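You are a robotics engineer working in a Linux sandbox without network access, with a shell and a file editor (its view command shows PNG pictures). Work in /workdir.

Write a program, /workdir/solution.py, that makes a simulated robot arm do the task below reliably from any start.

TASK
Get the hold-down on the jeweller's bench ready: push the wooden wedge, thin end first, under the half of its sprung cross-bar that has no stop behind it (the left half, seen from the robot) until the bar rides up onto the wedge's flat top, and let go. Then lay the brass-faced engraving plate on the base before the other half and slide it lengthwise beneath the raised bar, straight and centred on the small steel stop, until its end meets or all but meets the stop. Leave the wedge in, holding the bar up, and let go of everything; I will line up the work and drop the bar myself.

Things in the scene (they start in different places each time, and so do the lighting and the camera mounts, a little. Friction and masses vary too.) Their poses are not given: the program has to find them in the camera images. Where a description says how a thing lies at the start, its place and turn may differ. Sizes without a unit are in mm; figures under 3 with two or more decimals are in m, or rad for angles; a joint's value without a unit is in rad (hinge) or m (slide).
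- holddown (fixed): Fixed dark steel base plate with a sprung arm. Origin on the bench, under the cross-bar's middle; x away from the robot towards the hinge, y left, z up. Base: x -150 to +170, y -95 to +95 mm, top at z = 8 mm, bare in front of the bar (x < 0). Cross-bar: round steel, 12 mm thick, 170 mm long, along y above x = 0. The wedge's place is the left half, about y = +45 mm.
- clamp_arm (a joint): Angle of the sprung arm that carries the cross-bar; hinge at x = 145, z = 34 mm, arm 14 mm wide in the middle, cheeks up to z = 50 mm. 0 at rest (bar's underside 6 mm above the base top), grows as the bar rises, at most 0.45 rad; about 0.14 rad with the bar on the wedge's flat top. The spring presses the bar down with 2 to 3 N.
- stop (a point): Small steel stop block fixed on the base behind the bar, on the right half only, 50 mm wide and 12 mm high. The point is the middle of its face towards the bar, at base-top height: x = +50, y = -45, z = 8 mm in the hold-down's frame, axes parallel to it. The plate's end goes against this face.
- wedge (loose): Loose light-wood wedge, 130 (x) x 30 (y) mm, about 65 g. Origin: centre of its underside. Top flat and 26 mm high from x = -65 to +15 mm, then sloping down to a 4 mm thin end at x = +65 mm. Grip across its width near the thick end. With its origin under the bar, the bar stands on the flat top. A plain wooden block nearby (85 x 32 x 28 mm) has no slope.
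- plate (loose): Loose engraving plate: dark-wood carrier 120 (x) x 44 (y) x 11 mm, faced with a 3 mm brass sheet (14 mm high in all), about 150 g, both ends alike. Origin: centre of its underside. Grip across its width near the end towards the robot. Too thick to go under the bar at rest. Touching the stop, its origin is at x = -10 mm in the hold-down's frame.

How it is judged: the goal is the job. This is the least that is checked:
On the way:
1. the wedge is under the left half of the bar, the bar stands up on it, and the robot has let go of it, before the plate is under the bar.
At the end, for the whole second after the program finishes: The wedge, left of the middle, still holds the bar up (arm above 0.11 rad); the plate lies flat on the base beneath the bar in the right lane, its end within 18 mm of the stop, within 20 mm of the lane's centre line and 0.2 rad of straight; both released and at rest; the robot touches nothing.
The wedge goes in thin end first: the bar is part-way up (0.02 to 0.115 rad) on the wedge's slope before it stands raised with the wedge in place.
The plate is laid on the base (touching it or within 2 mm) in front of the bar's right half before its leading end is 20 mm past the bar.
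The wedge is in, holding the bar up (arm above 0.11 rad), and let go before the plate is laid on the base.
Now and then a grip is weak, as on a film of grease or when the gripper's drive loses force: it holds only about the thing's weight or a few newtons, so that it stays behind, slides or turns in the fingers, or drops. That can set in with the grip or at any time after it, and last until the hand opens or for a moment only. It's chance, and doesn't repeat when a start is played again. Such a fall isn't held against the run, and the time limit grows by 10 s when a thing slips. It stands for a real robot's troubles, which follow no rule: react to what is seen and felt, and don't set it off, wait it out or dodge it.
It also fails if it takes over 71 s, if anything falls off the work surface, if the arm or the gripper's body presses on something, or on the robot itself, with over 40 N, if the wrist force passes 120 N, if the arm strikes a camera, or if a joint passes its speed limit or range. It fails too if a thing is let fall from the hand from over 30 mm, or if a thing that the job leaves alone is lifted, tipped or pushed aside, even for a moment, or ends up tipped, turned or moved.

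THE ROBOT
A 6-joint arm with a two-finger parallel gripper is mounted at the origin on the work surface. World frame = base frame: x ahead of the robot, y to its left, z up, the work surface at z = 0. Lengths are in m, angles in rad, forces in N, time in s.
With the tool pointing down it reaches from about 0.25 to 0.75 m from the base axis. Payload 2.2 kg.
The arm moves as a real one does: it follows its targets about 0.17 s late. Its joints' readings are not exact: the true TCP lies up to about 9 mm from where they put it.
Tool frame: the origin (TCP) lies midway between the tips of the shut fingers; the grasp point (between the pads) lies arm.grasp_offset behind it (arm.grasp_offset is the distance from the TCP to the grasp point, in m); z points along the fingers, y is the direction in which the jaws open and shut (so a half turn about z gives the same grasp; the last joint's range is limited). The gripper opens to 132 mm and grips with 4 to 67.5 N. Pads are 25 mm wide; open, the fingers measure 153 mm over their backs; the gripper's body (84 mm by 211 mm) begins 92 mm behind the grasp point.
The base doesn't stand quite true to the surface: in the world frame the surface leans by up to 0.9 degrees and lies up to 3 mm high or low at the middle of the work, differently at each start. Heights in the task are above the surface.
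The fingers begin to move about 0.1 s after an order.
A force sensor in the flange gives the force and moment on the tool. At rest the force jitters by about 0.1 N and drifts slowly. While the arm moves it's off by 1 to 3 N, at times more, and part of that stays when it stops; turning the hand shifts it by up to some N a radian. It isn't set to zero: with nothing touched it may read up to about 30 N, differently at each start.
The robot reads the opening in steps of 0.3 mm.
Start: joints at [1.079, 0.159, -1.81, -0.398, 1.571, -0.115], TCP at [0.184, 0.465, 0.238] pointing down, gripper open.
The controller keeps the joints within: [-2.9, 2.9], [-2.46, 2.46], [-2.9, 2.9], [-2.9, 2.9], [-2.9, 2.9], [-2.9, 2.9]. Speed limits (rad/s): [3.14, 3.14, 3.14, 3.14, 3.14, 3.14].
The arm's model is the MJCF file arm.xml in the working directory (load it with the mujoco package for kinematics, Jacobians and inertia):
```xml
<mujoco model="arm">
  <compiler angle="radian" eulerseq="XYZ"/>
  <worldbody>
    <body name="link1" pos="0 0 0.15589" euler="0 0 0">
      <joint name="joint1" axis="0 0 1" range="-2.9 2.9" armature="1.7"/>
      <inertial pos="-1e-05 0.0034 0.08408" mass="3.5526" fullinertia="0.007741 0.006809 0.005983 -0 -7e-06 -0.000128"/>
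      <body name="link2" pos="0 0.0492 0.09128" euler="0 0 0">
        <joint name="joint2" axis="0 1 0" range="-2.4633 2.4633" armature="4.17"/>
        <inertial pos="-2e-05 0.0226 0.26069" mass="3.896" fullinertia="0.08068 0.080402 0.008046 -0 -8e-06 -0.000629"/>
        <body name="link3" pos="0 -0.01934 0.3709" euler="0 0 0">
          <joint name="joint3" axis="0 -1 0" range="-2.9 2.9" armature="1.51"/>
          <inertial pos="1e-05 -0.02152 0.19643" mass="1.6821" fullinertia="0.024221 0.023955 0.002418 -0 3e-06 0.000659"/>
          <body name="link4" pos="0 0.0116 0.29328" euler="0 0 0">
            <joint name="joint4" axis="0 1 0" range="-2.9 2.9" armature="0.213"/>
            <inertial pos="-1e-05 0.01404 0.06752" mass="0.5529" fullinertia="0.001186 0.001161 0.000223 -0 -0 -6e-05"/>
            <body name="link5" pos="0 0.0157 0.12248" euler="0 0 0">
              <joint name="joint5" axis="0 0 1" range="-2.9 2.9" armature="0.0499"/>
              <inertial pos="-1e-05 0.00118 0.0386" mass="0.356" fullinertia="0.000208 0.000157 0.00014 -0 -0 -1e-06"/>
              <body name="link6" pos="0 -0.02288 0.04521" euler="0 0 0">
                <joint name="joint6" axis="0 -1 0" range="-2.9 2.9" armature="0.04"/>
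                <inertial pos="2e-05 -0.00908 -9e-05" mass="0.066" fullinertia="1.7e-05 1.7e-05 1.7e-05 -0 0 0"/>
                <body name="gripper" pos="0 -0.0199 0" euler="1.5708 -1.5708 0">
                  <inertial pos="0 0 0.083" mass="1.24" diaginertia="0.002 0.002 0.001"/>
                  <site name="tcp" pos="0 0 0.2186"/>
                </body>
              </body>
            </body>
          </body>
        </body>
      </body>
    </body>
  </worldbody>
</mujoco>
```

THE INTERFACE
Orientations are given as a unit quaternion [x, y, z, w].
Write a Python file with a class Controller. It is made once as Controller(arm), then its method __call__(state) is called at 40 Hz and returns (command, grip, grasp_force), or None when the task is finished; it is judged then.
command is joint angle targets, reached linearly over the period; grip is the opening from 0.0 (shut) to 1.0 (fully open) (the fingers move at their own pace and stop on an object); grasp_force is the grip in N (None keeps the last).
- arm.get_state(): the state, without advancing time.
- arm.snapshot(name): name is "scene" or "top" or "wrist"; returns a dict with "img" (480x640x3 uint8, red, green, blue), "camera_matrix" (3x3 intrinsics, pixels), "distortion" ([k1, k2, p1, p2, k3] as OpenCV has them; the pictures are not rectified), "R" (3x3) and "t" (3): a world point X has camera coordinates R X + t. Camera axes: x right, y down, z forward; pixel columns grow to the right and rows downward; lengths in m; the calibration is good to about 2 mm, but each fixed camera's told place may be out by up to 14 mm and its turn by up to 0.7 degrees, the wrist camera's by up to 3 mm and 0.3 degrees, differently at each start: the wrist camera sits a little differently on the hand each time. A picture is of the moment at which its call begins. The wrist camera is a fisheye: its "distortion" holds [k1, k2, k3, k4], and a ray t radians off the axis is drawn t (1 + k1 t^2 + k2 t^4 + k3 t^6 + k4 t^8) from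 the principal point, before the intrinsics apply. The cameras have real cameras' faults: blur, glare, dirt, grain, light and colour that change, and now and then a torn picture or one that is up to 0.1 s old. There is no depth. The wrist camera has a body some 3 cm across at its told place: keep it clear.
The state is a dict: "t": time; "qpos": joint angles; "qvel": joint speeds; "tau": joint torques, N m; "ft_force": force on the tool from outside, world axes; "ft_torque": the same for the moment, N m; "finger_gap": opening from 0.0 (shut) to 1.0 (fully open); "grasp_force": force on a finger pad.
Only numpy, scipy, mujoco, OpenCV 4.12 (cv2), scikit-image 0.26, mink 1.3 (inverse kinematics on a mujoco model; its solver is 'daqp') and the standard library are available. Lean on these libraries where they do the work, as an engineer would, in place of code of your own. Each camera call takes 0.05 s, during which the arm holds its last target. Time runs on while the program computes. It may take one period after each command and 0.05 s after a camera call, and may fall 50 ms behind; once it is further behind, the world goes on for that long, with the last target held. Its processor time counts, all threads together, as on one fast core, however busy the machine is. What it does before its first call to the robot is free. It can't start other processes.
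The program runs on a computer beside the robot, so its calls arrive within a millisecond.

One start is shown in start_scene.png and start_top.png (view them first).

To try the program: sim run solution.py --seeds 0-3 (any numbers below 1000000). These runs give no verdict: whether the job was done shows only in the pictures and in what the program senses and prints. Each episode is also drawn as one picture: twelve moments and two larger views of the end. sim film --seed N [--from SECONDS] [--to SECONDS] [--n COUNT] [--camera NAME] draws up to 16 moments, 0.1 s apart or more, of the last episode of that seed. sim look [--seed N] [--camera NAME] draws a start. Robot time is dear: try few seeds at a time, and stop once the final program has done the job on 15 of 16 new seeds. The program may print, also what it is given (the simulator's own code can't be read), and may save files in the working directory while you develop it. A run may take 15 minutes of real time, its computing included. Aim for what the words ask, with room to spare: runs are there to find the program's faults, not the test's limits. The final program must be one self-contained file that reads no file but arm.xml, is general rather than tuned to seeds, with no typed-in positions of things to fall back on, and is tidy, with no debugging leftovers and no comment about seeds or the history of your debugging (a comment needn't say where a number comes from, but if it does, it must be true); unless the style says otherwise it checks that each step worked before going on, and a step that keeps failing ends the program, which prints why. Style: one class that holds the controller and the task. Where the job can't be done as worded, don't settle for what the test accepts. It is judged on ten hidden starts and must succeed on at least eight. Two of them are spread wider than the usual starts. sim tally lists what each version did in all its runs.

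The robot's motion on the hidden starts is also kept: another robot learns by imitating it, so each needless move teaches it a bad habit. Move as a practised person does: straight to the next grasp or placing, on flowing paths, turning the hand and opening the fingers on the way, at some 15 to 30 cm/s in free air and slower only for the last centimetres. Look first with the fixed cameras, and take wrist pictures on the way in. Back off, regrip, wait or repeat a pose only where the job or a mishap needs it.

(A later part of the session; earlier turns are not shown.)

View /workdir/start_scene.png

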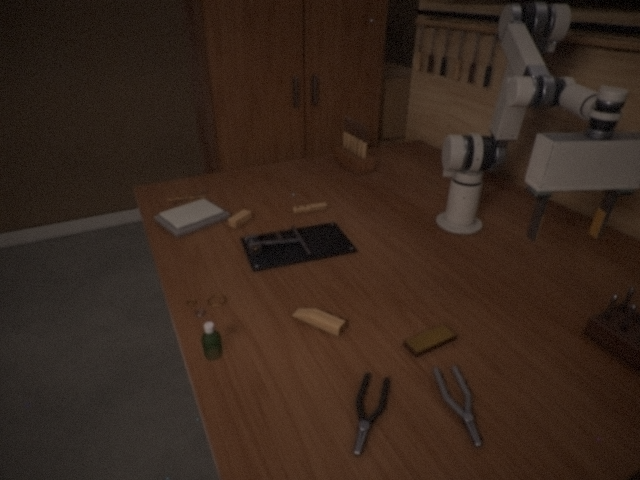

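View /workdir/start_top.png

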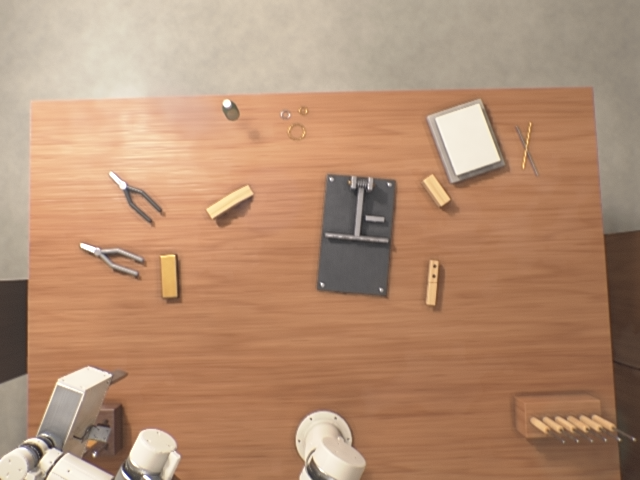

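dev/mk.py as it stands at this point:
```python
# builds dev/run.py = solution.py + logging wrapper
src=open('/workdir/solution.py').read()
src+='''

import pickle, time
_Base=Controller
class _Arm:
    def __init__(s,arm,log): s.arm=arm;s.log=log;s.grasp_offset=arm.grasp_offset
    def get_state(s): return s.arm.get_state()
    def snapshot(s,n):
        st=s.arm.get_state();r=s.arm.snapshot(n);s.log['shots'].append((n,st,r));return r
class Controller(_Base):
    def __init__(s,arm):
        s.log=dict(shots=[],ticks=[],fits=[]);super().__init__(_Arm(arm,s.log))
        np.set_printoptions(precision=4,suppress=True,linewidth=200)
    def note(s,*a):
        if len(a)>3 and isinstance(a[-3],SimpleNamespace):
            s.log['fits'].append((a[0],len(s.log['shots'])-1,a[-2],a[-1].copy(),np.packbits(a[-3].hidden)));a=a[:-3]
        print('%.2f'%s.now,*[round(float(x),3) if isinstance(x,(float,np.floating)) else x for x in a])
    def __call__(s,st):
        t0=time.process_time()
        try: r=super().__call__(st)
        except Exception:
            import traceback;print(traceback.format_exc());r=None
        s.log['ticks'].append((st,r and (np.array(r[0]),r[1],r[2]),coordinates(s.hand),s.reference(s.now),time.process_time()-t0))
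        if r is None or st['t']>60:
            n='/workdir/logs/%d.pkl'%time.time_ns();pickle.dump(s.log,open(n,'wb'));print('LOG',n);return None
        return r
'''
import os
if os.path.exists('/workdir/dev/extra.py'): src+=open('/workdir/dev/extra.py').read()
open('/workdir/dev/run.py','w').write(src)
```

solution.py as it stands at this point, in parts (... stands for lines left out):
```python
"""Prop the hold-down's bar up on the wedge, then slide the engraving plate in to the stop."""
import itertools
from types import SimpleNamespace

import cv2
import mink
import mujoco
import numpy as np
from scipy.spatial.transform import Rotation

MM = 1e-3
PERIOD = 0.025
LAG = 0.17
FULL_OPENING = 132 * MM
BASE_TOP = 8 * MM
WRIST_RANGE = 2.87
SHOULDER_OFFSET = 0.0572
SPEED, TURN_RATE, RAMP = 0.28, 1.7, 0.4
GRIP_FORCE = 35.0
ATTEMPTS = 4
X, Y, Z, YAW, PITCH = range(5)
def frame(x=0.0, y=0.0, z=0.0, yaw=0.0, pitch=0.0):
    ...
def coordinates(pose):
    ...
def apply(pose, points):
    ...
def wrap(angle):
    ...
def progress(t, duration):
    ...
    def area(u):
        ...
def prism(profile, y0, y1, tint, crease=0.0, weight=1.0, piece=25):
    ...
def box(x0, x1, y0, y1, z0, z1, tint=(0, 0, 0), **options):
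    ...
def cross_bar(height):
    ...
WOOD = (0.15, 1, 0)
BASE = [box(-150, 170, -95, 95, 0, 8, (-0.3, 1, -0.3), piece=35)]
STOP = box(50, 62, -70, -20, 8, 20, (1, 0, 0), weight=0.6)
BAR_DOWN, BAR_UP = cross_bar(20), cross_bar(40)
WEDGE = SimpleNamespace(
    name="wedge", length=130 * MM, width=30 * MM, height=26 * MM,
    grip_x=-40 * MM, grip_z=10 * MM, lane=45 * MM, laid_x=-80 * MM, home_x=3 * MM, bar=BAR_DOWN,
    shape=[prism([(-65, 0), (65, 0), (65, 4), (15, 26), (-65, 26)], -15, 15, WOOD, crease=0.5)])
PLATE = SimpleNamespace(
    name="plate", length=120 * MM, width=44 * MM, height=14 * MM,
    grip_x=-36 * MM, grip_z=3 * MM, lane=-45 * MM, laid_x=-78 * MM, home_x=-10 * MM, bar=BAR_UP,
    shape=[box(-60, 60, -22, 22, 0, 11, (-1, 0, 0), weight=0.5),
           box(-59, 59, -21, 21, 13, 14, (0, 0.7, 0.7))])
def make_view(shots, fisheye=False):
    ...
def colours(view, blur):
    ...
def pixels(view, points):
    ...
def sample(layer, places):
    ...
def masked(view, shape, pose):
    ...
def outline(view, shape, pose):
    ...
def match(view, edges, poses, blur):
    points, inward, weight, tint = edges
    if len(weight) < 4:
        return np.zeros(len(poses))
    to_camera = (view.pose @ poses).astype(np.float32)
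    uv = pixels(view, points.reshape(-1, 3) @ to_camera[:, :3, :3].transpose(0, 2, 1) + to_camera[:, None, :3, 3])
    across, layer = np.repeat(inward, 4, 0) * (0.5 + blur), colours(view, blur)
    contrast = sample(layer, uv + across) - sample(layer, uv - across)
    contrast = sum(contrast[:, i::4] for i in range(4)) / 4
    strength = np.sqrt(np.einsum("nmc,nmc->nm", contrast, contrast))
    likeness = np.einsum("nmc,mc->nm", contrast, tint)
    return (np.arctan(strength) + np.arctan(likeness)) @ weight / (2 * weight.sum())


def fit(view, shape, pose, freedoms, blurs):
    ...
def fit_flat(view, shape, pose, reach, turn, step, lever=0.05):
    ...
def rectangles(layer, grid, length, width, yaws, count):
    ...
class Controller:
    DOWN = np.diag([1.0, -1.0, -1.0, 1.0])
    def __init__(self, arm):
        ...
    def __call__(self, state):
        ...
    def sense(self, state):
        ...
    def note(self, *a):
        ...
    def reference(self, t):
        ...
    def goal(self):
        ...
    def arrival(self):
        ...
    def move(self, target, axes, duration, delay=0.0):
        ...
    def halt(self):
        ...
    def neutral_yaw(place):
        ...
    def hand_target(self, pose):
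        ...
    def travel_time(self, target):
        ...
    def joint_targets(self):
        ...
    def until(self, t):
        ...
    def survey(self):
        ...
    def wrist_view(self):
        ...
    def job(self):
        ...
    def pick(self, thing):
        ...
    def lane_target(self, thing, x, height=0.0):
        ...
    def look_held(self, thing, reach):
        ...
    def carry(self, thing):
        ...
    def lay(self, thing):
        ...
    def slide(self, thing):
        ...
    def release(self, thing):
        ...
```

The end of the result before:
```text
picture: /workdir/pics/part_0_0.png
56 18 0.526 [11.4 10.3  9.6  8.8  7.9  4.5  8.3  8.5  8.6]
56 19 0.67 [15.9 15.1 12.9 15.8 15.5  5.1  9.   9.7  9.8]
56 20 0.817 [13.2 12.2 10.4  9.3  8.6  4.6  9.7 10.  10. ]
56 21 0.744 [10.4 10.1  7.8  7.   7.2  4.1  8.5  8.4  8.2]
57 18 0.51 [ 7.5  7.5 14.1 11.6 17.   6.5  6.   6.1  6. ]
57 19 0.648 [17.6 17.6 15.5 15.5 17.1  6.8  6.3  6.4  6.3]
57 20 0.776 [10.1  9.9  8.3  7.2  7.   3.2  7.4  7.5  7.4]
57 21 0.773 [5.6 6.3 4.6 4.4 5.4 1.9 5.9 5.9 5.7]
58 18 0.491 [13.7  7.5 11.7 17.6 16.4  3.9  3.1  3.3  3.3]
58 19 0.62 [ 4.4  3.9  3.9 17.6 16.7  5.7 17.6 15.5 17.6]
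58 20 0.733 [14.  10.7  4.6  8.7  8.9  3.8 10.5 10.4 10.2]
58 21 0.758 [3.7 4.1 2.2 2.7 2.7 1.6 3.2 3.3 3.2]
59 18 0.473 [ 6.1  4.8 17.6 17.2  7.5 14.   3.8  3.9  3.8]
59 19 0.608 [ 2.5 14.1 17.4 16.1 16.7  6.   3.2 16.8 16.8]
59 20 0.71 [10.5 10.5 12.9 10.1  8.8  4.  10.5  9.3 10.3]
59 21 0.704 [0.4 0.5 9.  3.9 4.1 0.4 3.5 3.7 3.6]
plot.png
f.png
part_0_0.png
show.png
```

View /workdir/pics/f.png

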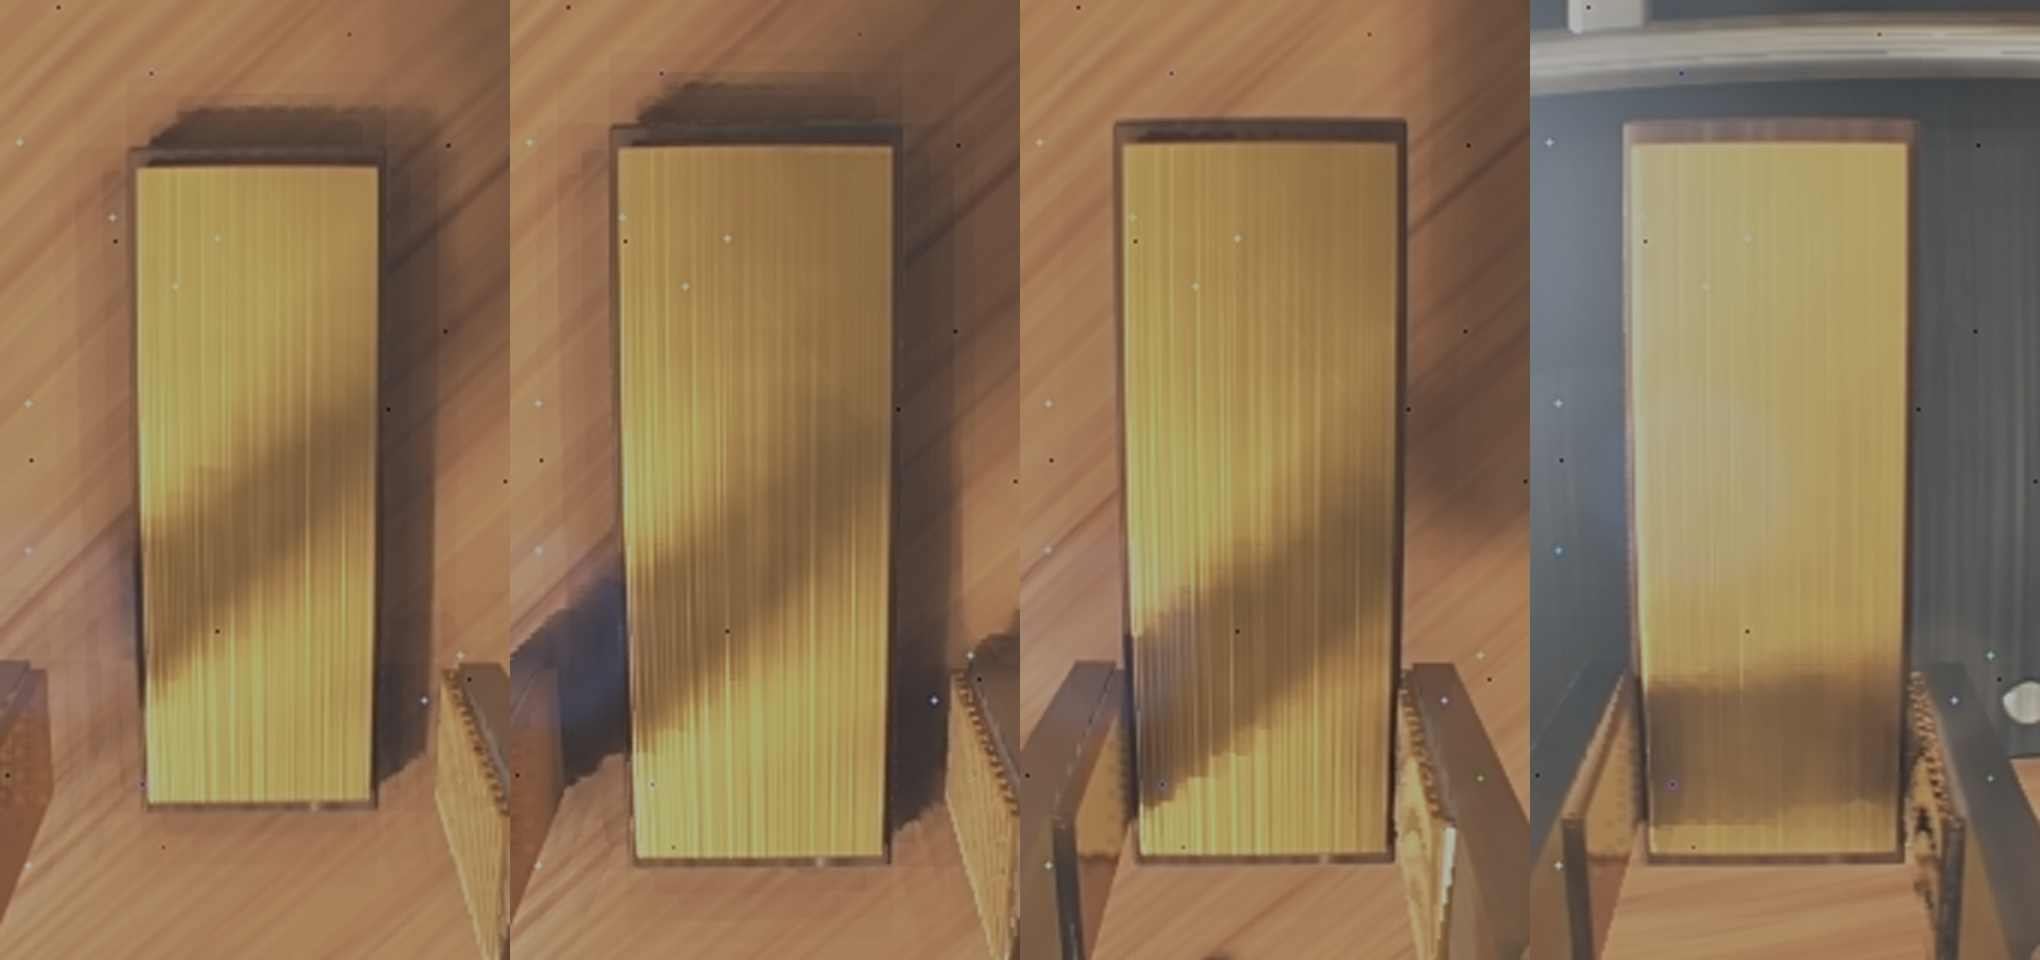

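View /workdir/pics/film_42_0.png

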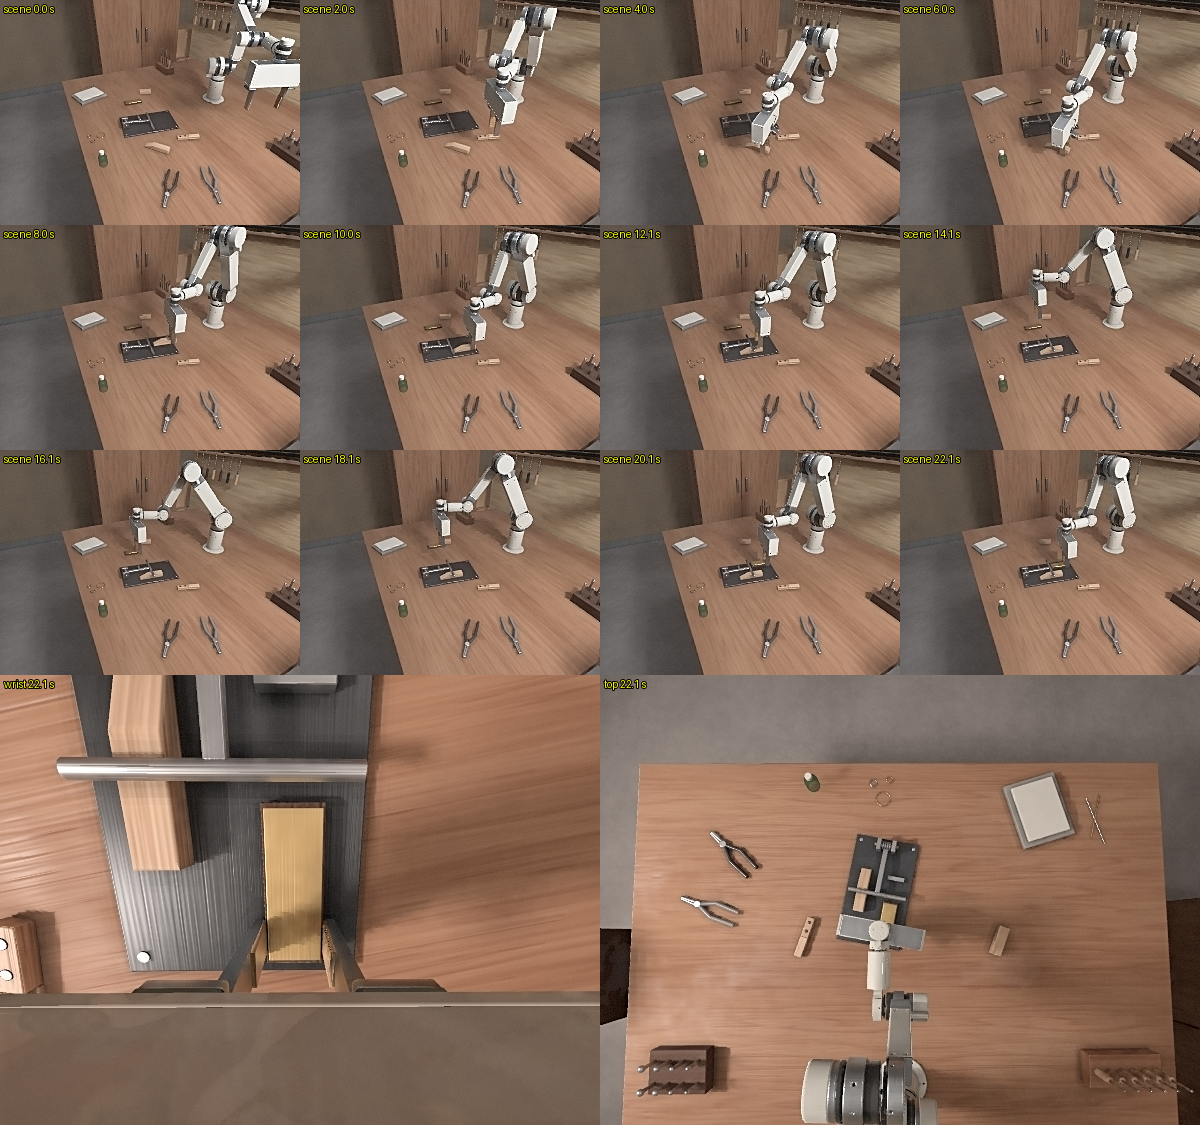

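```bash
cd /workdir; cat > solution.py <<'E'
"""Prop the hold-down's bar up on the wedge, then slide the engraving plate in to the stop.

The fixed cameras find the things; the wrist camera refines each pose on the way in and watches
what is held; the force sensor finds the base and the stop. All poses come from one routine that
fits the edges of a solid model to a picture.
"""
import itertools
from types import SimpleNamespace

import cv2
import mink
import mujoco
import numpy as np
from scipy.spatial import KDTree
from scipy.spatial.transform import Rotation

MM = 1e-3
PERIOD = 0.025
LAG = 0.17                    # the arm follows its targets this late
FULL_OPENING = 132 * MM
WRIST_RANGE = 2.875           # usable part of the last joint's range
ARM_OFFSET = 57.2 * MM        # sideways offset of the tool from the arm's plane
INNER_REACH = 0.30            # paths keep this far from the robot's axis where they can
BASE_TOP = 8 * MM

SPEED, TURN_RATE, RAMP = 0.28, 1.7, 0.4
CREEP = 14 * MM               # speed while feeling for a contact
CARRY_GRIP = 35.0
SLIDE_GRIP = 14.0             # light, so that the thing settles flat and yields before it can jam
TOUCH, BUMP = 3.5, 15.0       # forces that mean an expected and an unexpected contact
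GOOD_FIT = 0.5
ATTEMPTS = 5

X, Y, Z, YAW, PITCH = range(5)
TOOL_DOWN = np.diag([1.0, -1.0, -1.0, 1.0])   # hand frame (z up, x towards the camera) to tool frame


# Geometry

def frame(x=0.0, y=0.0, z=0.0, yaw=0.0, pitch=0.0):
    pose = np.eye(4)
    pose[:3, :3] = Rotation.from_euler("ZY", [yaw, pitch]).as_matrix()
    pose[:3, 3] = x, y, z
    return pose


def coordinates(pose):
    return np.array([*pose[:3, 3], np.arctan2(pose[1, 0], pose[0, 0]), -np.arcsin(pose[2, 0])])


def relative(parent, pose):
    return coordinates(np.linalg.inv(parent) @ pose)


def apply(pose, points):
    return points @ pose[:3, :3].T + pose[:3, 3]


def lattice(xs, ys, z):
    return np.stack(np.meshgrid(xs, ys, [z], indexing="ij"), -1)[:, :, 0]


def neutral_yaw(place):
    """The hand's heading at this place when the last joint is at zero."""
    return np.arctan2(place[Y], place[X]) - np.arcsin(ARM_OFFSET / np.hypot(place[X], place[Y]))


def hand_target(pose):
    """Coordinates of a hand pose, its heading brought within the last joint's range."""
    target = coordinates(pose)
    neutral = neutral_yaw(target)
    turn = (target[YAW] - neutral + np.pi) % (2 * np.pi) - np.pi
    target[YAW] = neutral + np.clip(turn, -WRIST_RANGE, WRIST_RANGE)
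    return target


def progress(t, duration):
    """Share of a move done at time t: steady speed between two cosine ramps."""
    ramp = min(RAMP, duration / 2)

    def travelled(u):
        u = max(u, 0.0)
        return u - ramp / 2 if u > ramp else (u - ramp / np.pi * np.sin(np.pi * u / ramp)) / 2

    return (travelled(t) - travelled(t - duration + ramp)) / (duration - ramp)


# Solid models. A tint says how a part's colour differs from what surrounds it, in the channels of
# colours(); steel_tint does so where the hold-down's base lies behind it.

def prism(profile, y0, y1, tint=(0, 0, 0), steel_tint=None, crease=0.0, weight=1.0, piece=25):
    """A convex x-z profile drawn out along y (mm), its edges cut into pieces of four points."""
    near, far = (np.insert(np.array(profile, float), 1, y, axis=1) * MM for y in (y0, y1))
    centre = (near + far).mean(0) / 2
    normals = np.cross(np.roll(near, -1, 0) - near, [0, 1, 0])
    normals *= np.sign(((near - centre) * normals).sum(1))[:, None]
    pieces = []
    for i in range(len(near)):
        for a, b, faces in ((near[i - 1], near[i], (normals[i - 1], (0, -1, 0))),
                            (far[i - 1], far[i], (normals[i - 1], (0, 1, 0))),
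                            (near[i], far[i], (normals[i - 1], normals[i]))):
            count = max(1, round(np.linalg.norm(b - a) / (piece * MM)))
            points = a + (b - a) * (np.arange(4 * count)[:, None] + 0.5) / (4 * count)
            pieces += [(four, faces) for four in points.reshape(count, 4, 3)]
    points, faces = map(np.array, zip(*pieces))
    return SimpleNamespace(points=points, faces=faces, centre=centre, corners=np.vstack([near, far]),
                           tints=np.array([tint, steel_tint or tint]), crease=crease, weight=weight)


def box(x0, x1, y0, y1, z0, z1, **looks):
    return prism([(x0, z0), (x1, z0), (x1, z1), (x0, z1)], y0, y1, **looks)


def cross_bar(height):
    turn = np.arange(8) * np.pi / 4
    return prism(np.c_[6 * np.cos(turn), height + 6 * np.sin(turn)], -85, 85, tint=(1, 0, 0), weight=0.6)


BASE = box(-150, 170, -95, 95, 0, 8, tint=(-0.3, 1, -0.3), piece=35)
STOP = box(50, 62, -70, -20, 8, 20, tint=(1, 0, 0), weight=0.6)
BAR_DOWN, BAR_UP = cross_bar(20), cross_bar(40)
FINGER = box(-13, 13, -5.5, 5.5, 0, 105, piece=105)

# grip: the fingertips' place on the thing. lane, laid_x, home_x: where it is laid and where it ends,
# in the hold-down's frame. bar: the bar as it stands when the thing is laid.
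WEDGE = SimpleNamespace(
    name="wedge", length=130 * MM, width=30 * MM, height=26 * MM, ends=(0, np.pi),
    grip=frame(-42 * MM, 0, 10 * MM), lane=45 * MM, laid_x=-80 * MM, home_x=2 * MM, bar=BAR_DOWN,
    shape=[prism([(-65, 0), (65, 0), (65, 4), (15, 26), (-65, 26)], -15, 15,
                 tint=(0.15, 1, 0), steel_tint=(0.4, -0.3, 0.5), crease=0.5)])
PLATE = SimpleNamespace(
    name="plate", length=120 * MM, width=44 * MM, height=14 * MM, ends=(0,),
    grip=frame(-36 * MM, 0, 3 * MM), lane=-45 * MM, laid_x=-78 * MM, home_x=-10 * MM, bar=BAR_UP,
    shape=[box(-60, 60, -22, 22, 0, 11, tint=(-1, 0, 0), steel_tint=(0, -0.5, 0), weight=0.5),
           box(-56, 56, -20, 20, 11, 14, tint=(0.2, 0.7, 0.7))])


# Pictures

def make_view(shots, fisheye=False):
    """The mean of some shots from one camera, with masks of what is hidden and of the steel base."""
    shot = shots[0]
    pose = np.eye(4)
    pose[:3, :3], pose[:3, 3] = shot["R"], shot["t"]
    image = sum(s["img"].astype(np.float32) for s in shots) / len(shots)
    blank = np.zeros(image.shape[:2], np.uint8)
    return SimpleNamespace(image=image, pose=pose, matrix=np.asarray(shot["camera_matrix"]).tolist(),
                           distortion=np.asarray(shot["distortion"]).tolist(), fisheye=fisheye,
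                           layers={}, hidden=blank, steel=blank)


def colours(view, blur):
    """Brightness, green against red and green against blue, as ratios that exposure hardly changes."""
    if blur not in view.layers:
        r, g, b = cv2.split(cv2.GaussianBlur(view.image, (0, 0), blur) + np.float32(6))
        view.layers[blur] = cv2.merge([4 * np.log(r + g + b), 30 * (g - r) / (g + r), 10 * (g - b) / (g + b)])
    return view.layers[blur]


def pixels(view, points):
    """Where points in camera coordinates are drawn."""
    depth = np.maximum(points[..., 2], MM)
    x, y = points[..., 0] / depth, points[..., 1] / depth
    r2, k = x * x + y * y, view.distortion
    if view.fisheye:
        r = np.sqrt(r2) + 1e-9
        t = np.arctan(r)
        t2 = t * t
        gain = t * (1 + t2 * (k[0] + t2 * (k[1] + t2 * (k[2] + t2 * k[3])))) / r
        x, y = x * gain, y * gain
    else:
        gain = 1 + r2 * (k[0] + r2 * (k[1] + r2 * k[4]))
        x, y = (x * gain + 2 * k[2] * x * y + k[3] * (r2 + 2 * x * x),
                y * gain + 2 * k[3] * x * y + k[2] * (r2 + 2 * y * y))
    (fx, _, cx), (_, fy, cy), _ = view.matrix
    return np.stack([fx * x + cx, fy * y + cy], -1)


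def sample(layer, places):
    return cv2.remap(layer, places.astype(np.float32), None, cv2.INTER_LINEAR, borderMode=cv2.BORDER_REPLICATE)


def silhouette(view, part, pose, margin=0):
    points = np.vstack([part.corners, part.points.reshape(-1, 3)])
    hull = cv2.convexHull(pixels(view, apply(view.pose @ pose, points)).astype(np.int32))
    mask = cv2.fillConvexPoly(np.zeros_like(view.hidden), hull, 1)
    return cv2.polylines(mask, [hull], True, 1, 2 * margin + 1)


def behind(view, part, pose):
    """The same view with everything behind the part hidden."""
    return SimpleNamespace(**{**vars(view), "hidden": view.hidden | silhouette(view, part, pose, 6)})


def outline(view, shape, pose):
    """The edge pieces in sight: their points, inward directions in the picture, weights and tints."""
    to_camera = view.pose @ pose
    eye = np.linalg.inv(to_camera)[:3, 3]
    found = []
    for part in shape:
        facing = ((eye - part.points[:, :1]) * part.faces).sum(2) > 0
        rim = facing[:, 0] ^ facing[:, 1]
        uv = pixels(view, apply(to_camera, part.points))
        along = uv[:, -1] - uv[:, 0]
        length = np.linalg.norm(along, axis=1) + 1e-6
        inward = along[:, ::-1] * [1, -1] / length[:, None]
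        to_centre = pixels(view, apply(to_camera, part.centre)) - uv.mean(1)
        inward *= np.sign((to_centre * inward).sum(1))[:, None]
        weight = np.where(rim, 1, facing[:, 0] * part.crease) * part.weight * length
        inside = np.clip(uv, 4, np.array(view.hidden.shape[::-1]) - 5)
        columns, rows = inside.astype(int).transpose(2, 0, 1)
        seen = (weight > 0) & (inside == uv).all((1, 2)) & ~view.hidden[rows, columns].any(1)
        tint = rim[:, None] * part.tints[view.steel[rows[:, 1], columns[:, 1]]]
        found.append((part.points[seen], inward[seen], weight[seen], tint[seen]))
    return [np.concatenate(column).astype(np.float32) for column in zip(*found)]


def match(view, edges, poses, blur):
    """For each pose, how well the edges lie on colour steps of the right kind (0 to about 1.3)."""
    points, inward, weight, tint = edges
    if len(weight) < 4:
        return np.zeros(len(poses))
    to_camera = (view.pose @ poses).astype(np.float32)
    uv = pixels(view, points.reshape(-1, 3) @ to_camera[:, :3, :3].transpose(0, 2, 1) + to_camera[:, None, :3, 3])
    across, layer = np.repeat(inward, 4, 0) * (0.5 + blur), colours(view, blur)
    contrast = sample(layer, uv + across) - sample(layer, uv - across)
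    contrast = sum(contrast[:, i::4] for i in range(4)) / 4
    strength = np.sqrt(np.einsum("nmc,nmc->nm", contrast, contrast))
    likeness = np.einsum("nmc,mc->nm", contrast, tint)
    return (np.arctan(strength) + np.arctan(likeness)) @ weight / (2 * weight.sum())


def fit(view, shape, pose, freedoms):
    """Best pose and its score, by a grid search followed by ever finer local steps.

    Each freedom is a step (shift and rotation vector in the thing's frame) and the number of such
    steps that the grid spans either way.
    """
    axes, counts = np.array([axis for axis, _ in freedoms], float), [count for _, count in freedoms]
    for stage, blur in enumerate((2.5, 2.5, 1, 1, 1, 1, 1, 1) if view.fisheye else (1.5, 1, 1, 0.7, 0.7)):
        if stage < 3:
            edges = outline(view, shape, pose)
        steps = np.array(list(itertools.product(*(range(-n, n + 1) for n in counts))))
        twists = steps[np.argsort(abs(steps).sum(1), kind="stable")] @ axes
        moves = np.tile(np.eye(4), (len(twists), 1, 1))
        moves[:, :3, :3], moves[:, :3, 3] = Rotation.from_rotvec(twists[:, 3:]).as_matrix(), twists[:, :3]
        poses = pose @ moves
        scores = match(view, edges, poses, blur)
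        pose = poses[scores.argmax()]
        axes, counts = axes * 0.6, [1] * len(counts)
    return pose, scores.max()


def fit_lying(view, shape, pose, reach, turn, lever=0.05, tilt=False):
    """Fit a thing that lies on a surface. Only the wrist camera is near enough to judge its distance."""
    step = 4 * MM if reach > 10 * MM else 3 * MM
    freedoms = [((step, 0, 0, 0, 0, 0), round(reach / step)), ((0, step, 0, 0, 0, 0), round(reach / step))]
    if turn:
        freedoms.append(((0, 0, 0, 0, 0, step / lever), round(turn * lever / step)))
    if view.fisheye:
        eye = np.linalg.inv(view.pose @ pose)[:3, 3]
        freedoms.append(((*(3 * step * eye / np.linalg.norm(eye)), 0, 0, 0), 0))
    if tilt:
        freedoms.append(((0, 0, 0, 0, 0.1, 0), 0))
    return fit(view, shape, pose, freedoms)


def plan_view(view, grid):
    return sample(colours(view, 1), pixels(view, apply(view.pose, grid)))


def standing_out(layer):
    """How far each cell of a plan view exceeds its surroundings, levelled off at about 1.5."""
    level = np.median(layer)
    around = cv2.medianBlur(np.clip(12 * (layer - level) + 128, 0, 255).astype(np.uint8), 41)
    return np.arctan((layer - level - (around - 128.0) / 12) / 1.5)


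def rectangles(layer, grid, length, width, yaws, count):
    """Poses of the rectangles of this size that stand out most in a plan view."""
    cell, rim = grid[1, 0, 0] - grid[0, 0, 0], 12 * MM
    half = int(np.hypot(length / 2 + rim, width / 2 + rim) / cell) + 1
    x, y = np.mgrid[-half:half + 1, -half:half + 1] * cell
    responses = []
    for yaw in yaws:
        c, s = np.cos(yaw), np.sin(yaw)
        depth = np.minimum(length / 2 - abs(c * x + s * y), width / 2 - abs(c * y - s * x))
        inner, outer = (depth > 0) & (depth < 2 * rim), (depth < 0) & (depth > -rim)
        responses.append(cv2.filter2D(layer, -1, inner / inner.sum() - outer / outer.sum()))
    responses = np.array(responses)
    best, poses = responses.max(0), []
    for _ in range(count):
        i, j = np.unravel_index(best.argmax(), best.shape)
        poses.append(frame(*grid[i, j, :2], 0, yaws[responses[:, i, j].argmax()]))
        cv2.circle(best, (int(j), int(i)), int(0.05 / cell), float(best.min()), -1)
    return poses


def candidates(thing, layer, grid, count):
    rough = rectangles(layer, grid, thing.length, thing.width, np.arange(18) * np.pi / 18, count)
    return [pose @ frame(yaw=end) for pose in rough for end in thing.ends]


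class Controller:
    """The job is a generator that yields once per control period.

    A step that goes wrong raises InterruptedError and the thing is found and taken again;
    RuntimeError ends the program.
    """

    def __init__(self, arm):
        cv2.setNumThreads(1)
        self.arm = arm
        model = mujoco.MjModel.from_xml_path("arm.xml")
        self.measured, self.commanded = mink.Configuration(model), mink.Configuration(model)
        self.ik_task = mink.FrameTask("tcp", "site", position_cost=1.0, orientation_cost=0.3)
        self.ik_limits = [mink.ConfigurationLimit(model)]
        columns, rows = np.meshgrid(np.arange(640), np.arange(480))
        self.gripper_body = (rows > 368 - 45 * (columns / 320 - 1) ** 2).astype(np.uint8)
        self.opening, self.squeeze = FULL_OPENING, CARRY_GRIP
        self.anchor, self.moves = None, []      # the hand's path is the anchor plus overlapping moves
        self.holddown, self.poses, self.clutter = None, {}, None
        self.holding, self.held = None, None    # the thing in the hand and its pose there
        self.task = self.job()

    def __call__(self, state):
        self.sense(state)
        try:
            next(self.task)
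        except StopIteration:
            return None
        except RuntimeError as reason:
            print(f"Stopped: {reason}.")
            return None
        return self.joint_targets(), self.opening / FULL_OPENING, self.squeeze

    def sense(self, state):
        self.now = state["t"]
        self.measured.update(np.array(state["qpos"]))
        self.hand = self.measured.get_transform_frame_to_world("tcp", "site").as_matrix() @ TOOL_DOWN
        self.gap, self.pad_force = state["finger_gap"] * FULL_OPENING, state["grasp_force"]
        reading = np.array(state["ft_force"])
        if self.anchor is None:
            self.anchor, self.bias, self.force = coordinates(self.hand), reading, np.zeros(3)
            self.commanded.update(np.array(state["qpos"]))
        self.force = reading - self.bias
        self.smooth_force = 0.85 * getattr(self, "smooth_force", 0) + 0.15 * self.force

    def tare(self):
        self.bias, self.force = self.bias + self.smooth_force, self.force - self.smooth_force
        self.smooth_force = np.zeros(3)

    def note(self, *a):
        pass

    # Moving

    def reference(self, t):
        place = self.anchor.copy()
        for step, bow, start, duration in self.moves:
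            share = progress(t - start, duration)
            place += step * share + bow * 4 * share * (1 - share)
        return place

    def goal(self):
        return self.anchor + sum(step for step, *_ in self.moves)

    def arrival(self):
        return max([start + duration for *_, start, duration in self.moves], default=-np.inf) + LAG

    def move(self, target, axes, duration, delay=0.0, bow=0.0):
        """Blend in a move that takes these axes to the target. Returns the time at which it ends."""
        step = np.zeros(5)
        step[axes] = (target - self.goal())[axes]
        self.moves.append((step, bow, self.now + delay, duration))
        return self.now + delay + duration

    def move_z(self, height, duration):
        return self.move(np.full(5, height), [Z], duration)

    def halt(self, axes=()):
        """Drop all moves; on the given axes go back to where the hand is now, to unload a contact."""
        self.anchor, self.moves = self.reference(self.now), []
        self.anchor[list(axes)] = coordinates(self.hand)[list(axes)]

    def travel_time(self, target, bow=0.0):
        step = target - self.goal()
        distance = np.hypot(np.linalg.norm(step[:3]), 2.3 * np.linalg.norm(bow))
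        return RAMP + max(distance / SPEED, abs(step[YAW]) / TURN_RATE, 0.1)

    def joint_targets(self):
        target = self.reference(self.now + PERIOD)
        neutral = neutral_yaw(target)
        target[YAW] = np.clip(target[YAW], neutral - WRIST_RANGE, neutral + WRIST_RANGE)
        self.ik_task.set_target(mink.SE3.from_matrix(frame(*target) @ TOOL_DOWN))
        for _ in range(2):
            speed = mink.solve_ik(self.commanded, [self.ik_task], PERIOD, "daqp", damping=1e-8, limits=self.ik_limits)
            self.commanded.integrate_inplace(speed, PERIOD)
        return self.commanded.q

    def tick(self, limit=BUMP):
        """Let one period pass, minding the grip and the force on the hand."""
        yield
        if self.holding and self.gap < self.holding.width - 5 * MM:
            raise InterruptedError("it fell from the fingers")
        if np.linalg.norm(self.force) > limit:
            self.halt([X, Y, Z])
            raise InterruptedError("the hand bumped into something")

    def until(self, t, limit=BUMP):
        while self.now < t:
            yield from self.tick(limit)

    def bows(self, target):
        """Gently curved ways to the target, straightest first, that keep clear of the robot itself."""
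        start = self.goal()
        step = target - start
        sideways = np.array([-step[Y], step[X], 0, 0, 0])
        share = np.linspace(0, 1, 25)[:, None]
        ways = []
        for bend in (0, 0.08, -0.08, 0.16, -0.16, 0.24, -0.24):
            path = start + step * share + bend * sideways * 4 * share * (1 - share)
            radius = np.hypot(path[:, X], path[:, Y])
            if radius.min() > min(INNER_REACH, radius[0], radius[-1]) - 10 * MM:
                ways.append((bend * sideways, path))
        return ways or [(0 * sideways, start + step * share)]

    def obstacles(self, thing):
        """Points on the tops of whatever stands on the bench, heights measured from the bench."""
        bar_top = thing.bar.corners[:, Z].max()
        parts = [lattice([0], np.linspace(-0.085, 0.085, 12), bar_top),
                 lattice(np.linspace(0, 0.12, 9), [0], 48 * MM),
                 lattice([0.13, 0.16], [-0.025, 0, 0.025], 55 * MM)]
        if thing is PLATE:
            parts.append(lattice(np.linspace(-0.065, 0.065, 9), WEDGE.lane + np.array([-0.015, 0.015]), 34 * MM))
        level = self.holddown.copy()
        level[Z, 3] = 0
        loose = [points for name, points in self.clutter.items() if name not in (thing.name, WEDGE.name)]
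        return np.vstack([apply(level, part.reshape(-1, 3)) for part in parts] + loose)

    def crossed(self, thing, path):
        """For each hand pose of a path, the height of what the held thing is above."""
        spine = np.linspace(-0.5, 0.5, 7) * thing.length + self.held[X, 3]
        places = path[:, None, :2] + spine[:, None] * np.c_[np.cos(path[:, YAW]), np.sin(path[:, YAW])][:, None]
        obstacles = self.obstacles(thing)
        heights = np.zeros(len(path))
        for height in np.unique(obstacles[:, Z]):
            distance, _ = KDTree(obstacles[obstacles[:, Z] == height, :2]).query(places)
            heights[distance.min(1) < thing.width / 2 + 8 * MM] = height
        return heights

    # Seeing

    def survey(self):
        """Find the hold-down, the wedge and the plate with the fixed cameras."""
        top, scene = (make_view([self.arm.snapshot(name) for _ in range(2)]) for name in ("top", "scene"))
        grid = lattice(np.arange(0.12, 0.88, 4 * MM), np.arange(-0.62, 0.62, 4 * MM), 15 * MM)
        bright, green, yellow = cv2.split(plan_view(top, grid))
        rough, = rectangles(green - bright, grid, 0.32, 0.19, np.arange(-0.9, 0.91, 0.06), 1)
        self.holddown, score = fit_lying(top, [BASE], rough @ frame(-10 * MM), 12 * MM, 0.06, lever=0.15)
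        if score < GOOD_FIT:
            return "hold-down"
        # The base is large and plain to see, so it serves to bring the two cameras into line.
        scene.pose = scene.pose @ fit_lying(scene, [BASE], self.holddown, 60 * MM, 0)[0] @ np.linalg.inv(self.holddown)
        off_base = ~self.over_base(grid, 8 * MM)
        for thing, layer in ((WEDGE, green), (PLATE, green / 2 + yellow)):
            found = []
            for rough in candidates(thing, standing_out(layer) * off_base, grid, 8):
                pose, from_above = fit_lying(top, thing.shape, rough, 12 * MM, 0.12)
                found.append(((from_above + fit_lying(scene, thing.shape, pose, 9 * MM, 0)[1]) / 2, pose))
            score, self.poses[thing.name] = max(found, key=lambda entry: entry[0])
            self.note("survey", thing.name, np.sort([s for s, _ in found])[::-1][:4], coordinates(self.poses[thing.name]))
            if score < GOOD_FIT:
                return thing.name
        solid = cv2.erode((standing_out(green) * off_base > 0.6).astype(np.uint8), np.ones((3, 3)))
        points = grid[::2, ::2][solid[::2, ::2] > 0] + [0, 0, 13 * MM]
        self.clutter = {}
        for thing in (WEDGE, PLATE):
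            local = apply(np.linalg.inv(self.poses[thing.name]), points)
            own = (abs(local[:, X]) < thing.length / 2 + 10 * MM) & (abs(local[:, Y]) < thing.width / 2 + 10 * MM)
            self.clutter[thing.name], points = points[own], points[~own]
        self.clutter["others"] = points
        return None

    def over_base(self, points, margin=0.0):
        local = apply(np.linalg.inv(self.holddown), points)[..., :2]
        return ((local > BASE.corners.min(0)[:2] - margin) & (local < BASE.corners.max(0)[:2] + margin)).all(-1)

    def wrist_view(self):
        view = make_view([self.arm.snapshot("wrist")], fisheye=True)
        view.hidden, view.steel = self.gripper_body, silhouette(view, BASE, self.holddown)
        for side in (-1, 1):
            view = behind(view, FINGER, self.hand @ frame(y=side * (self.gap / 2 + 5.5 * MM)))
        self.now = self.arm.get_state()["t"]
        return view

    def under_bar(self, view, thing, pose):
        """The view of a thing, less the strip that the bar hides once the thing reaches it."""
        x, y, *_ = relative(self.holddown, pose)
        if x + thing.length / 2 > 0 and x < 0.07 and abs(y) < 0.09:
            return behind(view, BAR_UP, self.holddown)
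        return view

    def see_holddown(self, view, thing, pose, bar, reach):
        """Refine the hold-down's pose from a wrist view in which the thing lies before it."""
        shape = [BASE, STOP, bar]
        found, score = fit_lying(behind(view, thing.shape[0], pose), shape, self.holddown, reach, 0.02, lever=0.12)
        self.note("base", score, coordinates(found), view, shape, found)
        if score > GOOD_FIT:
            self.holddown = found
        return score > GOOD_FIT

    def see_held(self, view):
        """How the held thing has shifted: slide along the fingers and nose-down turn about them."""
        thing = self.holding
        expected = self.hand @ self.held
        view = self.under_bar(view, thing, expected)
        pads = np.linalg.inv(self.held)[:3, 3] + [0, 0, 6 * MM]
        shape = [SimpleNamespace(**{**vars(p), "points": p.points - pads, "centre": p.centre - pads})
                 for p in thing.shape]
        start = expected @ frame(*pads)
        slide, sway, turn = (3 * MM, 0, 0, 0, 0, 0), (0, 2 * MM, 0, 0, 0, 0), (0, 0, 0, 0, 0.06, 0)
        steady, steady_score = fit(view, shape, start, [(slide, 0), (sway, 1), ((0, 0, 0, 0, 0, 0.02), 0)])
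        moved, score = fit(view, shape, steady @ frame(pitch=0.3), [(slide, 14), (turn, 6), ((0, 0, 3 * MM, 0, 0, 0), 0)])
        self.note("held", steady_score, relative(start, steady), score, relative(start, moved), view, shape, moved)
        if score < steady_score + 0.12:
            moved, score = steady, steady_score
        shift = relative(start, moved)
        return shift[X], shift[PITCH], score

    def search(self, thing):
        """Find a thing that has slipped from the fingers, near where it was last known to be."""
        last = self.poses[thing.name]
        for _ in range(3):
            view = self.wrist_view()
            span = np.arange(-0.17, 0.17, 3 * MM)
            grid = lattice(last[X, 3] + span, last[Y, 3] + span, self.holddown[Z, 3] + thing.height)
            bright, green, yellow = cv2.split(plan_view(view, grid))
            in_sight = sample(view.hidden, pixels(view, apply(view.pose, grid))) == 0
            layer = standing_out(np.where(self.over_base(grid), bright + yellow, green + bright / 3)) * in_sight
            found = []
            for rough in candidates(thing, layer, grid, 4) + [last]:
                rough = rough.copy()
                rough[Z, 3] = self.holddown[Z, 3] + BASE_TOP * self.over_base(rough[:3, 3], 20 * MM)
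                found.append(fit_lying(self.under_bar(view, thing, rough), thing.shape, rough, 20 * MM, 0.2, tilt=True))
            pose, score = max(found, key=lambda entry: entry[1])
            self.note("search", np.array([s for _, s in found]), coordinates(pose), view, thing.shape, pose)
            self.now = self.arm.get_state()["t"]
            if score > GOOD_FIT:
                self.poses[thing.name] = frame(*coordinates(pose))
                return
            yield from self.until(self.move_z(self.goal()[Z] + 0.04, 0.5) + LAG, np.inf)
        raise RuntimeError(f"the {thing.name} is not lying the right way up where it slipped")

    # The job

    def job(self):
        for _ in range(ATTEMPTS):
            missing = self.survey()
            yield
            if not missing:
                break
        else:
            raise RuntimeError(f"the {missing} is not in sight")
        for thing in (WEDGE, PLATE):
            yield from self.install(thing)
        yield from self.until(self.arrival(), np.inf)

    def install(self, thing):
        for attempt in range(ATTEMPTS):
            try:
                yield from self.pick(thing, first=attempt == 0)
                if not self.in_lane(thing):
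                    yield from self.carry(thing)
                    yield from self.lay(thing)
                yield from self.slide(thing)
                yield from self.let_go(thing)
                yield from self.inspect(thing)
                return
            except InterruptedError as mishap:
                reason = str(mishap)
                print(f"{thing.name}, {self.now:.1f} s: {reason}")
            yield from self.recover(thing)
        raise RuntimeError(f"the {thing.name} is still not in place after {ATTEMPTS} tries ({reason})")

    def in_lane(self, thing):
        x, y, _, yaw, _ = relative(self.holddown, self.poses[thing.name])
        leeway = 2 if x + thing.length / 2 > -8 * MM else 1
        return -90 * MM < x < 50 * MM and abs(y - thing.lane) < leeway * 15 * MM and abs(yaw) < leeway * 0.2

    def lane_target(self, thing, x, height=0.0):
        return hand_target(self.holddown @ frame(x, thing.lane, BASE_TOP + height) @ np.linalg.inv(self.held))

    def approach(self, thing, pose):
        """Travel to above the grip, setting the fingers on the way, until the thing comes into view."""
        target = hand_target(pose @ thing.grip)
        target[Z] = pose[Z, 3] + 0.085
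        bow, _ = self.bows(target)[0]
        duration = self.travel_time(target, bow)
        end = self.move(target, [X, Y, YAW, PITCH], duration, bow=bow)
        self.move(target, [Z], duration)
        self.opening = thing.width + 22 * MM
        yield from self.until(end - 0.2)

    def pick(self, thing, first):
        rough = self.poses[thing.name]
        if thing is PLATE and abs(relative(self.holddown, rough)[YAW]) > np.pi / 2:
            rough = rough @ frame(yaw=np.pi)
        yield from self.approach(thing, rough)
        pose, fixes, descending, misses = rough, [], False, 0
        while not descending or self.now < landing - 0.25:
            view = self.under_bar(self.wrist_view(), thing, pose)
            found, score = fit_lying(view, thing.shape, pose, 6 * MM if descending else 32 * MM, 0.08)
            self.note("fix", thing.name, score, coordinates(found), view, thing.shape, found)
            if thing is WEDGE and len(fixes) == 1:
                turned, other = fit_lying(view, thing.shape, found @ frame(yaw=np.pi), 6 * MM, 0.05)
                self.note("turned", other)
                if other > max(score + 0.05, GOOD_FIT):
                    pose, fixes, misses = turned, [], misses + 1
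                    yield from self.approach(thing, pose)
                    continue
            if score > GOOD_FIT:
                fixes.append(coordinates(found))
                agreed = len(fixes) > 1 and np.linalg.norm((fixes[-1] - fixes[-2])[:2]) < 6 * MM
                pose = found
                pose[Z, 3] = np.median([fix[Z] for fix in fixes[-3:]])
                self.poses[thing.name] = pose
                target = self.grip_target(thing, pose)
                self.move(target, [X, Y, YAW], 0.45 if len(fixes) == 1 else 0.3)
                if descending:
                    self.move(target, [Z], max(landing - self.now, 0.25))
                elif agreed:
                    descending, landing = True, self.move(target, [Z], 0.75)
                else:
                    self.move_z(pose[Z, 3] + thing.height + 25 * MM, 0.6)
            else:
                misses += 1
            if misses > 4 or len(fixes) > 8:
                raise InterruptedError("it is not where it was seen")
            yield from self.until(self.now + 0.2)
            if not descending:
                self.tare()
        if first and thing is WEDGE:
            # The fixed cameras' error, now known at the wedge, is much the same for everything else.
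            shift = pose[:3, 3] - rough[:3, 3]
            self.holddown[:3, 3] += shift
            self.poses[PLATE.name][:3, 3] += shift
            for points in self.clutter.values():
                points[:, :2] += shift[:2]
        while self.now < self.arrival():
            yield from self.tick(np.inf)
            if self.force[Z] > 2 * TOUCH:
                self.note("tips touched", (self.hand[Z, 3] - pose[Z, 3]) / MM)
                self.halt([Z])
                if self.hand[Z, 3] > self.anchor[Z] + 6 * MM or self.hand[Z, 3] > pose[Z, 3] + thing.height - 4 * MM:
                    raise InterruptedError("a finger came down on something")
                yield from self.until(self.move_z(self.anchor[Z] + 2 * MM, 0.1) + LAG, np.inf)
        yield from self.close(thing, pose)

    def grip_target(self, thing, pose):
        target = hand_target(pose @ thing.grip)
        tips = apply(frame(*target), lattice([-0.013, 0.013], np.array([-1, 1]) * (self.opening / 2 + 0.011), 0))
        if self.over_base(tips, 3 * MM).any() and not self.over_base(tips).all():
            target[Z] = max(target[Z], min(self.holddown[Z, 3], pose[Z, 3]) + BASE_TOP + 2 * MM)
        return target

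    def close(self, thing, pose):
        self.opening, self.squeeze = 0.0, CARRY_GRIP
        deadline, gaps = self.now + 1.2, [np.inf, np.inf]
        while not (self.pad_force > 1 and gaps[-2] - self.gap < 0.2 * MM and abs(self.gap - thing.width) < 3 * MM):
            if self.now > deadline or self.gap < thing.width - 5 * MM:
                raise InterruptedError("the fingers did not close on it")
            gaps.append(self.gap)
            yield
        x, y, z, yaw, _ = relative(self.hand, pose)
        self.note("closed", self.gap / MM, self.pad_force, relative(self.hand, pose))
        self.holding, self.held = thing, frame(-np.hypot(x, y), 0, z)

    def watch_held(self, view):
        """Raise if the thing has turned or slid in the fingers; a second picture has to agree."""
        for again in (False, True):
            slide, turn, score = self.see_held(self.wrist_view() if again else view)
            if score > 0.7 * GOOD_FIT and abs(turn) < 0.1 and abs(slide) < 10 * MM:
                if abs(slide) > 3 * MM:
                    self.held = self.held @ frame(slide)
                return
        raise InterruptedError("it slipped in the fingers")

    def carry(self, thing):
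        """Lift and carry it to its lane, low, and rather round other things than over them."""
        target = self.lane_target(thing, thing.laid_x)
        ways = [(bow, self.crossed(thing, path)) for bow, path in self.bows(target)]
        bow, heights = min(ways, key=lambda way: (way[1] > 0).mean() + 4 * np.linalg.norm(way[0]))
        bench = max(self.poses[thing.name][Z, 3], self.holddown[Z, 3])
        self.note("carry", bow[:2], heights.max(), (heights > 0).mean())
        self.move_z(bench + max(heights.max() + 16 * MM, 44 * MM) - self.held[Z, 3], 0.6)
        end = self.move(target, [X, Y, YAW, PITCH], self.travel_time(target, bow), 0.35, bow)
        yield from self.until(self.now + 0.5)
        while self.now < end - 0.4:
            self.watch_held(self.wrist_view())
            yield from self.until(min(self.now + 0.45, end - 0.2))
        yield from self.until(end - 0.2)

    def lay(self, thing):
        """Sight the hold-down on the way down and set the thing on the base before the bar."""
        fixes, landing = [], None
        for _ in range(8):
            view = self.wrist_view()
            self.watch_held(view)
            if self.see_holddown(view, thing, self.hand @ self.held, thing.bar, 20 * MM if len(fixes) < 2 else 6 * MM):
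                fixes.append(coordinates(self.holddown))
                self.holddown[Z, 3] = np.median([fix[Z] for fix in fixes[-3:]])
                target = self.lane_target(thing, thing.laid_x, 5 * MM)
                self.move(target, [X, Y, YAW], 0.35)
                landing = landing or self.now + 0.75
                self.move(target, [Z], max(landing - self.now, 0.25))
                if len(fixes) > 2 and np.linalg.norm((fixes[-1] - fixes[-2])[:2]) < 3 * MM:
                    break
            yield from self.until(self.now + 0.2)
        else:
            raise InterruptedError("the hold-down could not be made out")
        self.tare()
        yield from self.touch_down(target[Z] - 14 * MM)
        self.note("laid", (self.hand[Z, 3] - self.lane_target(thing, thing.laid_x)[Z]) / MM)

    def touch_down(self, lowest):
        """Finish the descent at a creep, the grip eased, and stop where the thing first bears on the surface."""
        self.squeeze = SLIDE_GRIP
        while self.force[Z] < TOUCH or self.hand[Z, 3] > lowest + 22 * MM:
            if self.now > self.arrival() - LAG - 0.15:
                self.anchor[Z] -= CREEP * PERIOD
            if self.hand[Z, 3] < lowest:
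                raise InterruptedError("nothing was felt beneath it")
            yield from self.tick(2 * BUMP)
        self.halt([Z])
        self.anchor[Z] += 0.4 * MM

    def slide(self, thing):
        """Push it home along its lane, bearing only lightly on the base."""
        self.squeeze = SLIDE_GRIP
        ahead = self.holddown[:3, 0]
        short = 4 * MM if thing is PLATE else 0
        target = self.lane_target(thing, thing.home_x - short)
        duration = RAMP + np.linalg.norm((target - self.goal())[:2]) / 0.08 + 0.1
        end = self.move(target, [X, Y, YAW], duration, 0.1)
        for moment, bar in ((end - duration / 2, None), (end - 0.1, BAR_UP)):
            while self.now < moment:
                yield from self.skim()
            view = self.wrist_view()
            self.watch_held(view)
            if bar and thing is PLATE:
                self.see_holddown(view, thing, self.hand @ self.held, bar, 3 * MM)
            self.move(self.lane_target(thing, thing.home_x - short), [X, Y, YAW], 0.3)
        if thing is WEDGE:
            while self.now < self.arrival() - 0.1:
                yield from self.skim()
            return
        drag = self.smooth_force @ ahead
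        while self.force @ ahead > drag - TOUCH:
            if relative(self.holddown, self.hand @ self.held)[X] > thing.home_x + 5 * MM:
                break
            self.anchor[:3] += ahead * CREEP * PERIOD
            yield from self.skim()
        self.note("stop", relative(self.holddown, self.hand @ self.held), self.force)
        self.halt([X, Y])

    def skim(self):
        self.anchor[Z] += np.clip(0.4 * MM * (self.force[Z] - 1.5), -1 * MM, 6 * MM) * PERIOD
        yield from self.tick(2 * BUMP)

    def let_go(self, thing):
        """Open the fingers and start straight up."""
        if self.holding:
            self.poses[thing.name] = frame(*coordinates(self.hand @ self.held)[:4])
        self.holding, self.opening = None, thing.width + 22 * MM
        deadline = self.now + 0.5
        while self.gap < thing.width + 4 * MM and self.now < deadline:
            yield
        self.move_z(self.holddown[Z, 3] + 0.09, 0.65)

    def inspect(self, thing):
        """On the way up, see that the thing stayed where it belongs and that the bar is raised."""
        yield from self.until(self.now + 0.12, np.inf)
        for _ in range(3):
            view = self.wrist_view()
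            pose = self.poses[thing.name]
            sighted = self.see_holddown(view, thing, pose, BAR_UP, 3 * MM)
            pose, score = fit_lying(self.under_bar(view, thing, pose), thing.shape, pose, 9 * MM, 0.06)
            x, y, _, yaw, _ = relative(self.holddown, pose)
            up, down = (match(view, outline(view, [bar], self.holddown), self.holddown[None], 1)[0]
                        for bar in (BAR_UP, BAR_DOWN))
            self.note("done", score, relative(self.holddown, pose), up, down, view, thing.shape, pose)
            placed = abs(x - thing.home_x) < 7 * MM and abs(y - thing.lane) < 7 * MM and abs(yaw) < 0.08
            if sighted and score > GOOD_FIT and placed and up > down:
                yield from self.until(self.arrival() - LAG - 0.3, np.inf)
                return
            yield from self.until(self.now + 0.2, np.inf)
        raise InterruptedError("it is not in its place under the raised bar")

    def recover(self, thing):
        """Put down what is still in the fingers, rise, and find the thing again."""
        self.halt()
        if self.holding and self.gap > thing.width - 5 * MM:
            corners = apply(self.hand @ self.held, thing.shape[0].corners)
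            surface = self.holddown[Z, 3] + BASE_TOP * self.over_base(corners).any()
            height = surface - self.held[Z, 3]
            try:
                if self.goal()[Z] > height + 6 * MM:
                    self.move_z(height + 6 * MM, 0.6)
                    yield from self.touch_down(height - 12 * MM)
            except InterruptedError:
                self.halt()
        yield from self.let_go(thing)
        yield from self.until(self.arrival() - 0.1, np.inf)
        self.tare()
        yield from self.search(thing)
E
python - <<'E'
import re
s=open('/workdir/dev/mk.py').read()
s=s.replace("if r is None or st['t']>60:","if r is None or st['t']>60 or np.linalg.norm(s.force)>70:")
open('/workdir/dev/mk.py','w').write(s)
E
cat > dev/t4.py <<'E'
import sys,pickle,glob,time;sys.path.insert(0,'/workdir')
from solution import *
np.set_printoptions(precision=2,suppress=True,linewidth=200)
class A:
    def __init__(s,d):s.d=d;s.n={}
    def snapshot(s,n):
        s.n[n]=s.n.get(n,0)+1
        return s.d.get(n+'2',s.d[n]) if s.n[n]>1 else s.d[n]
T=[]
for f in sorted(glob.glob('data/s*')):
    d=pickle.load(open(f,'rb'));c=Controller(A(d));out=[];c.note=lambda *a:out.extend(a[1:])
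    print(f[6:9],c.survey(),*out)
    v=make_view([d['top']]);im=np.ascontiguousarray(d['top']['img'][...,::-1])
    for (n,P),col in zip((c.clutter or {}).items(),[(255,0,0),(0,0,255),(0,160,0)]):
        for p in pixels(v,apply(v.pose,P)): cv2.circle(im,tuple(int(a) for a in p),1,col,-1)
    T.append(im[110:370,140:500])
cv2.imwrite('pics/d0.png',np.vstack([np.hstack(T[i:i+5]) for i in range(0,40,5)]))
E
python dev/t4.py
```

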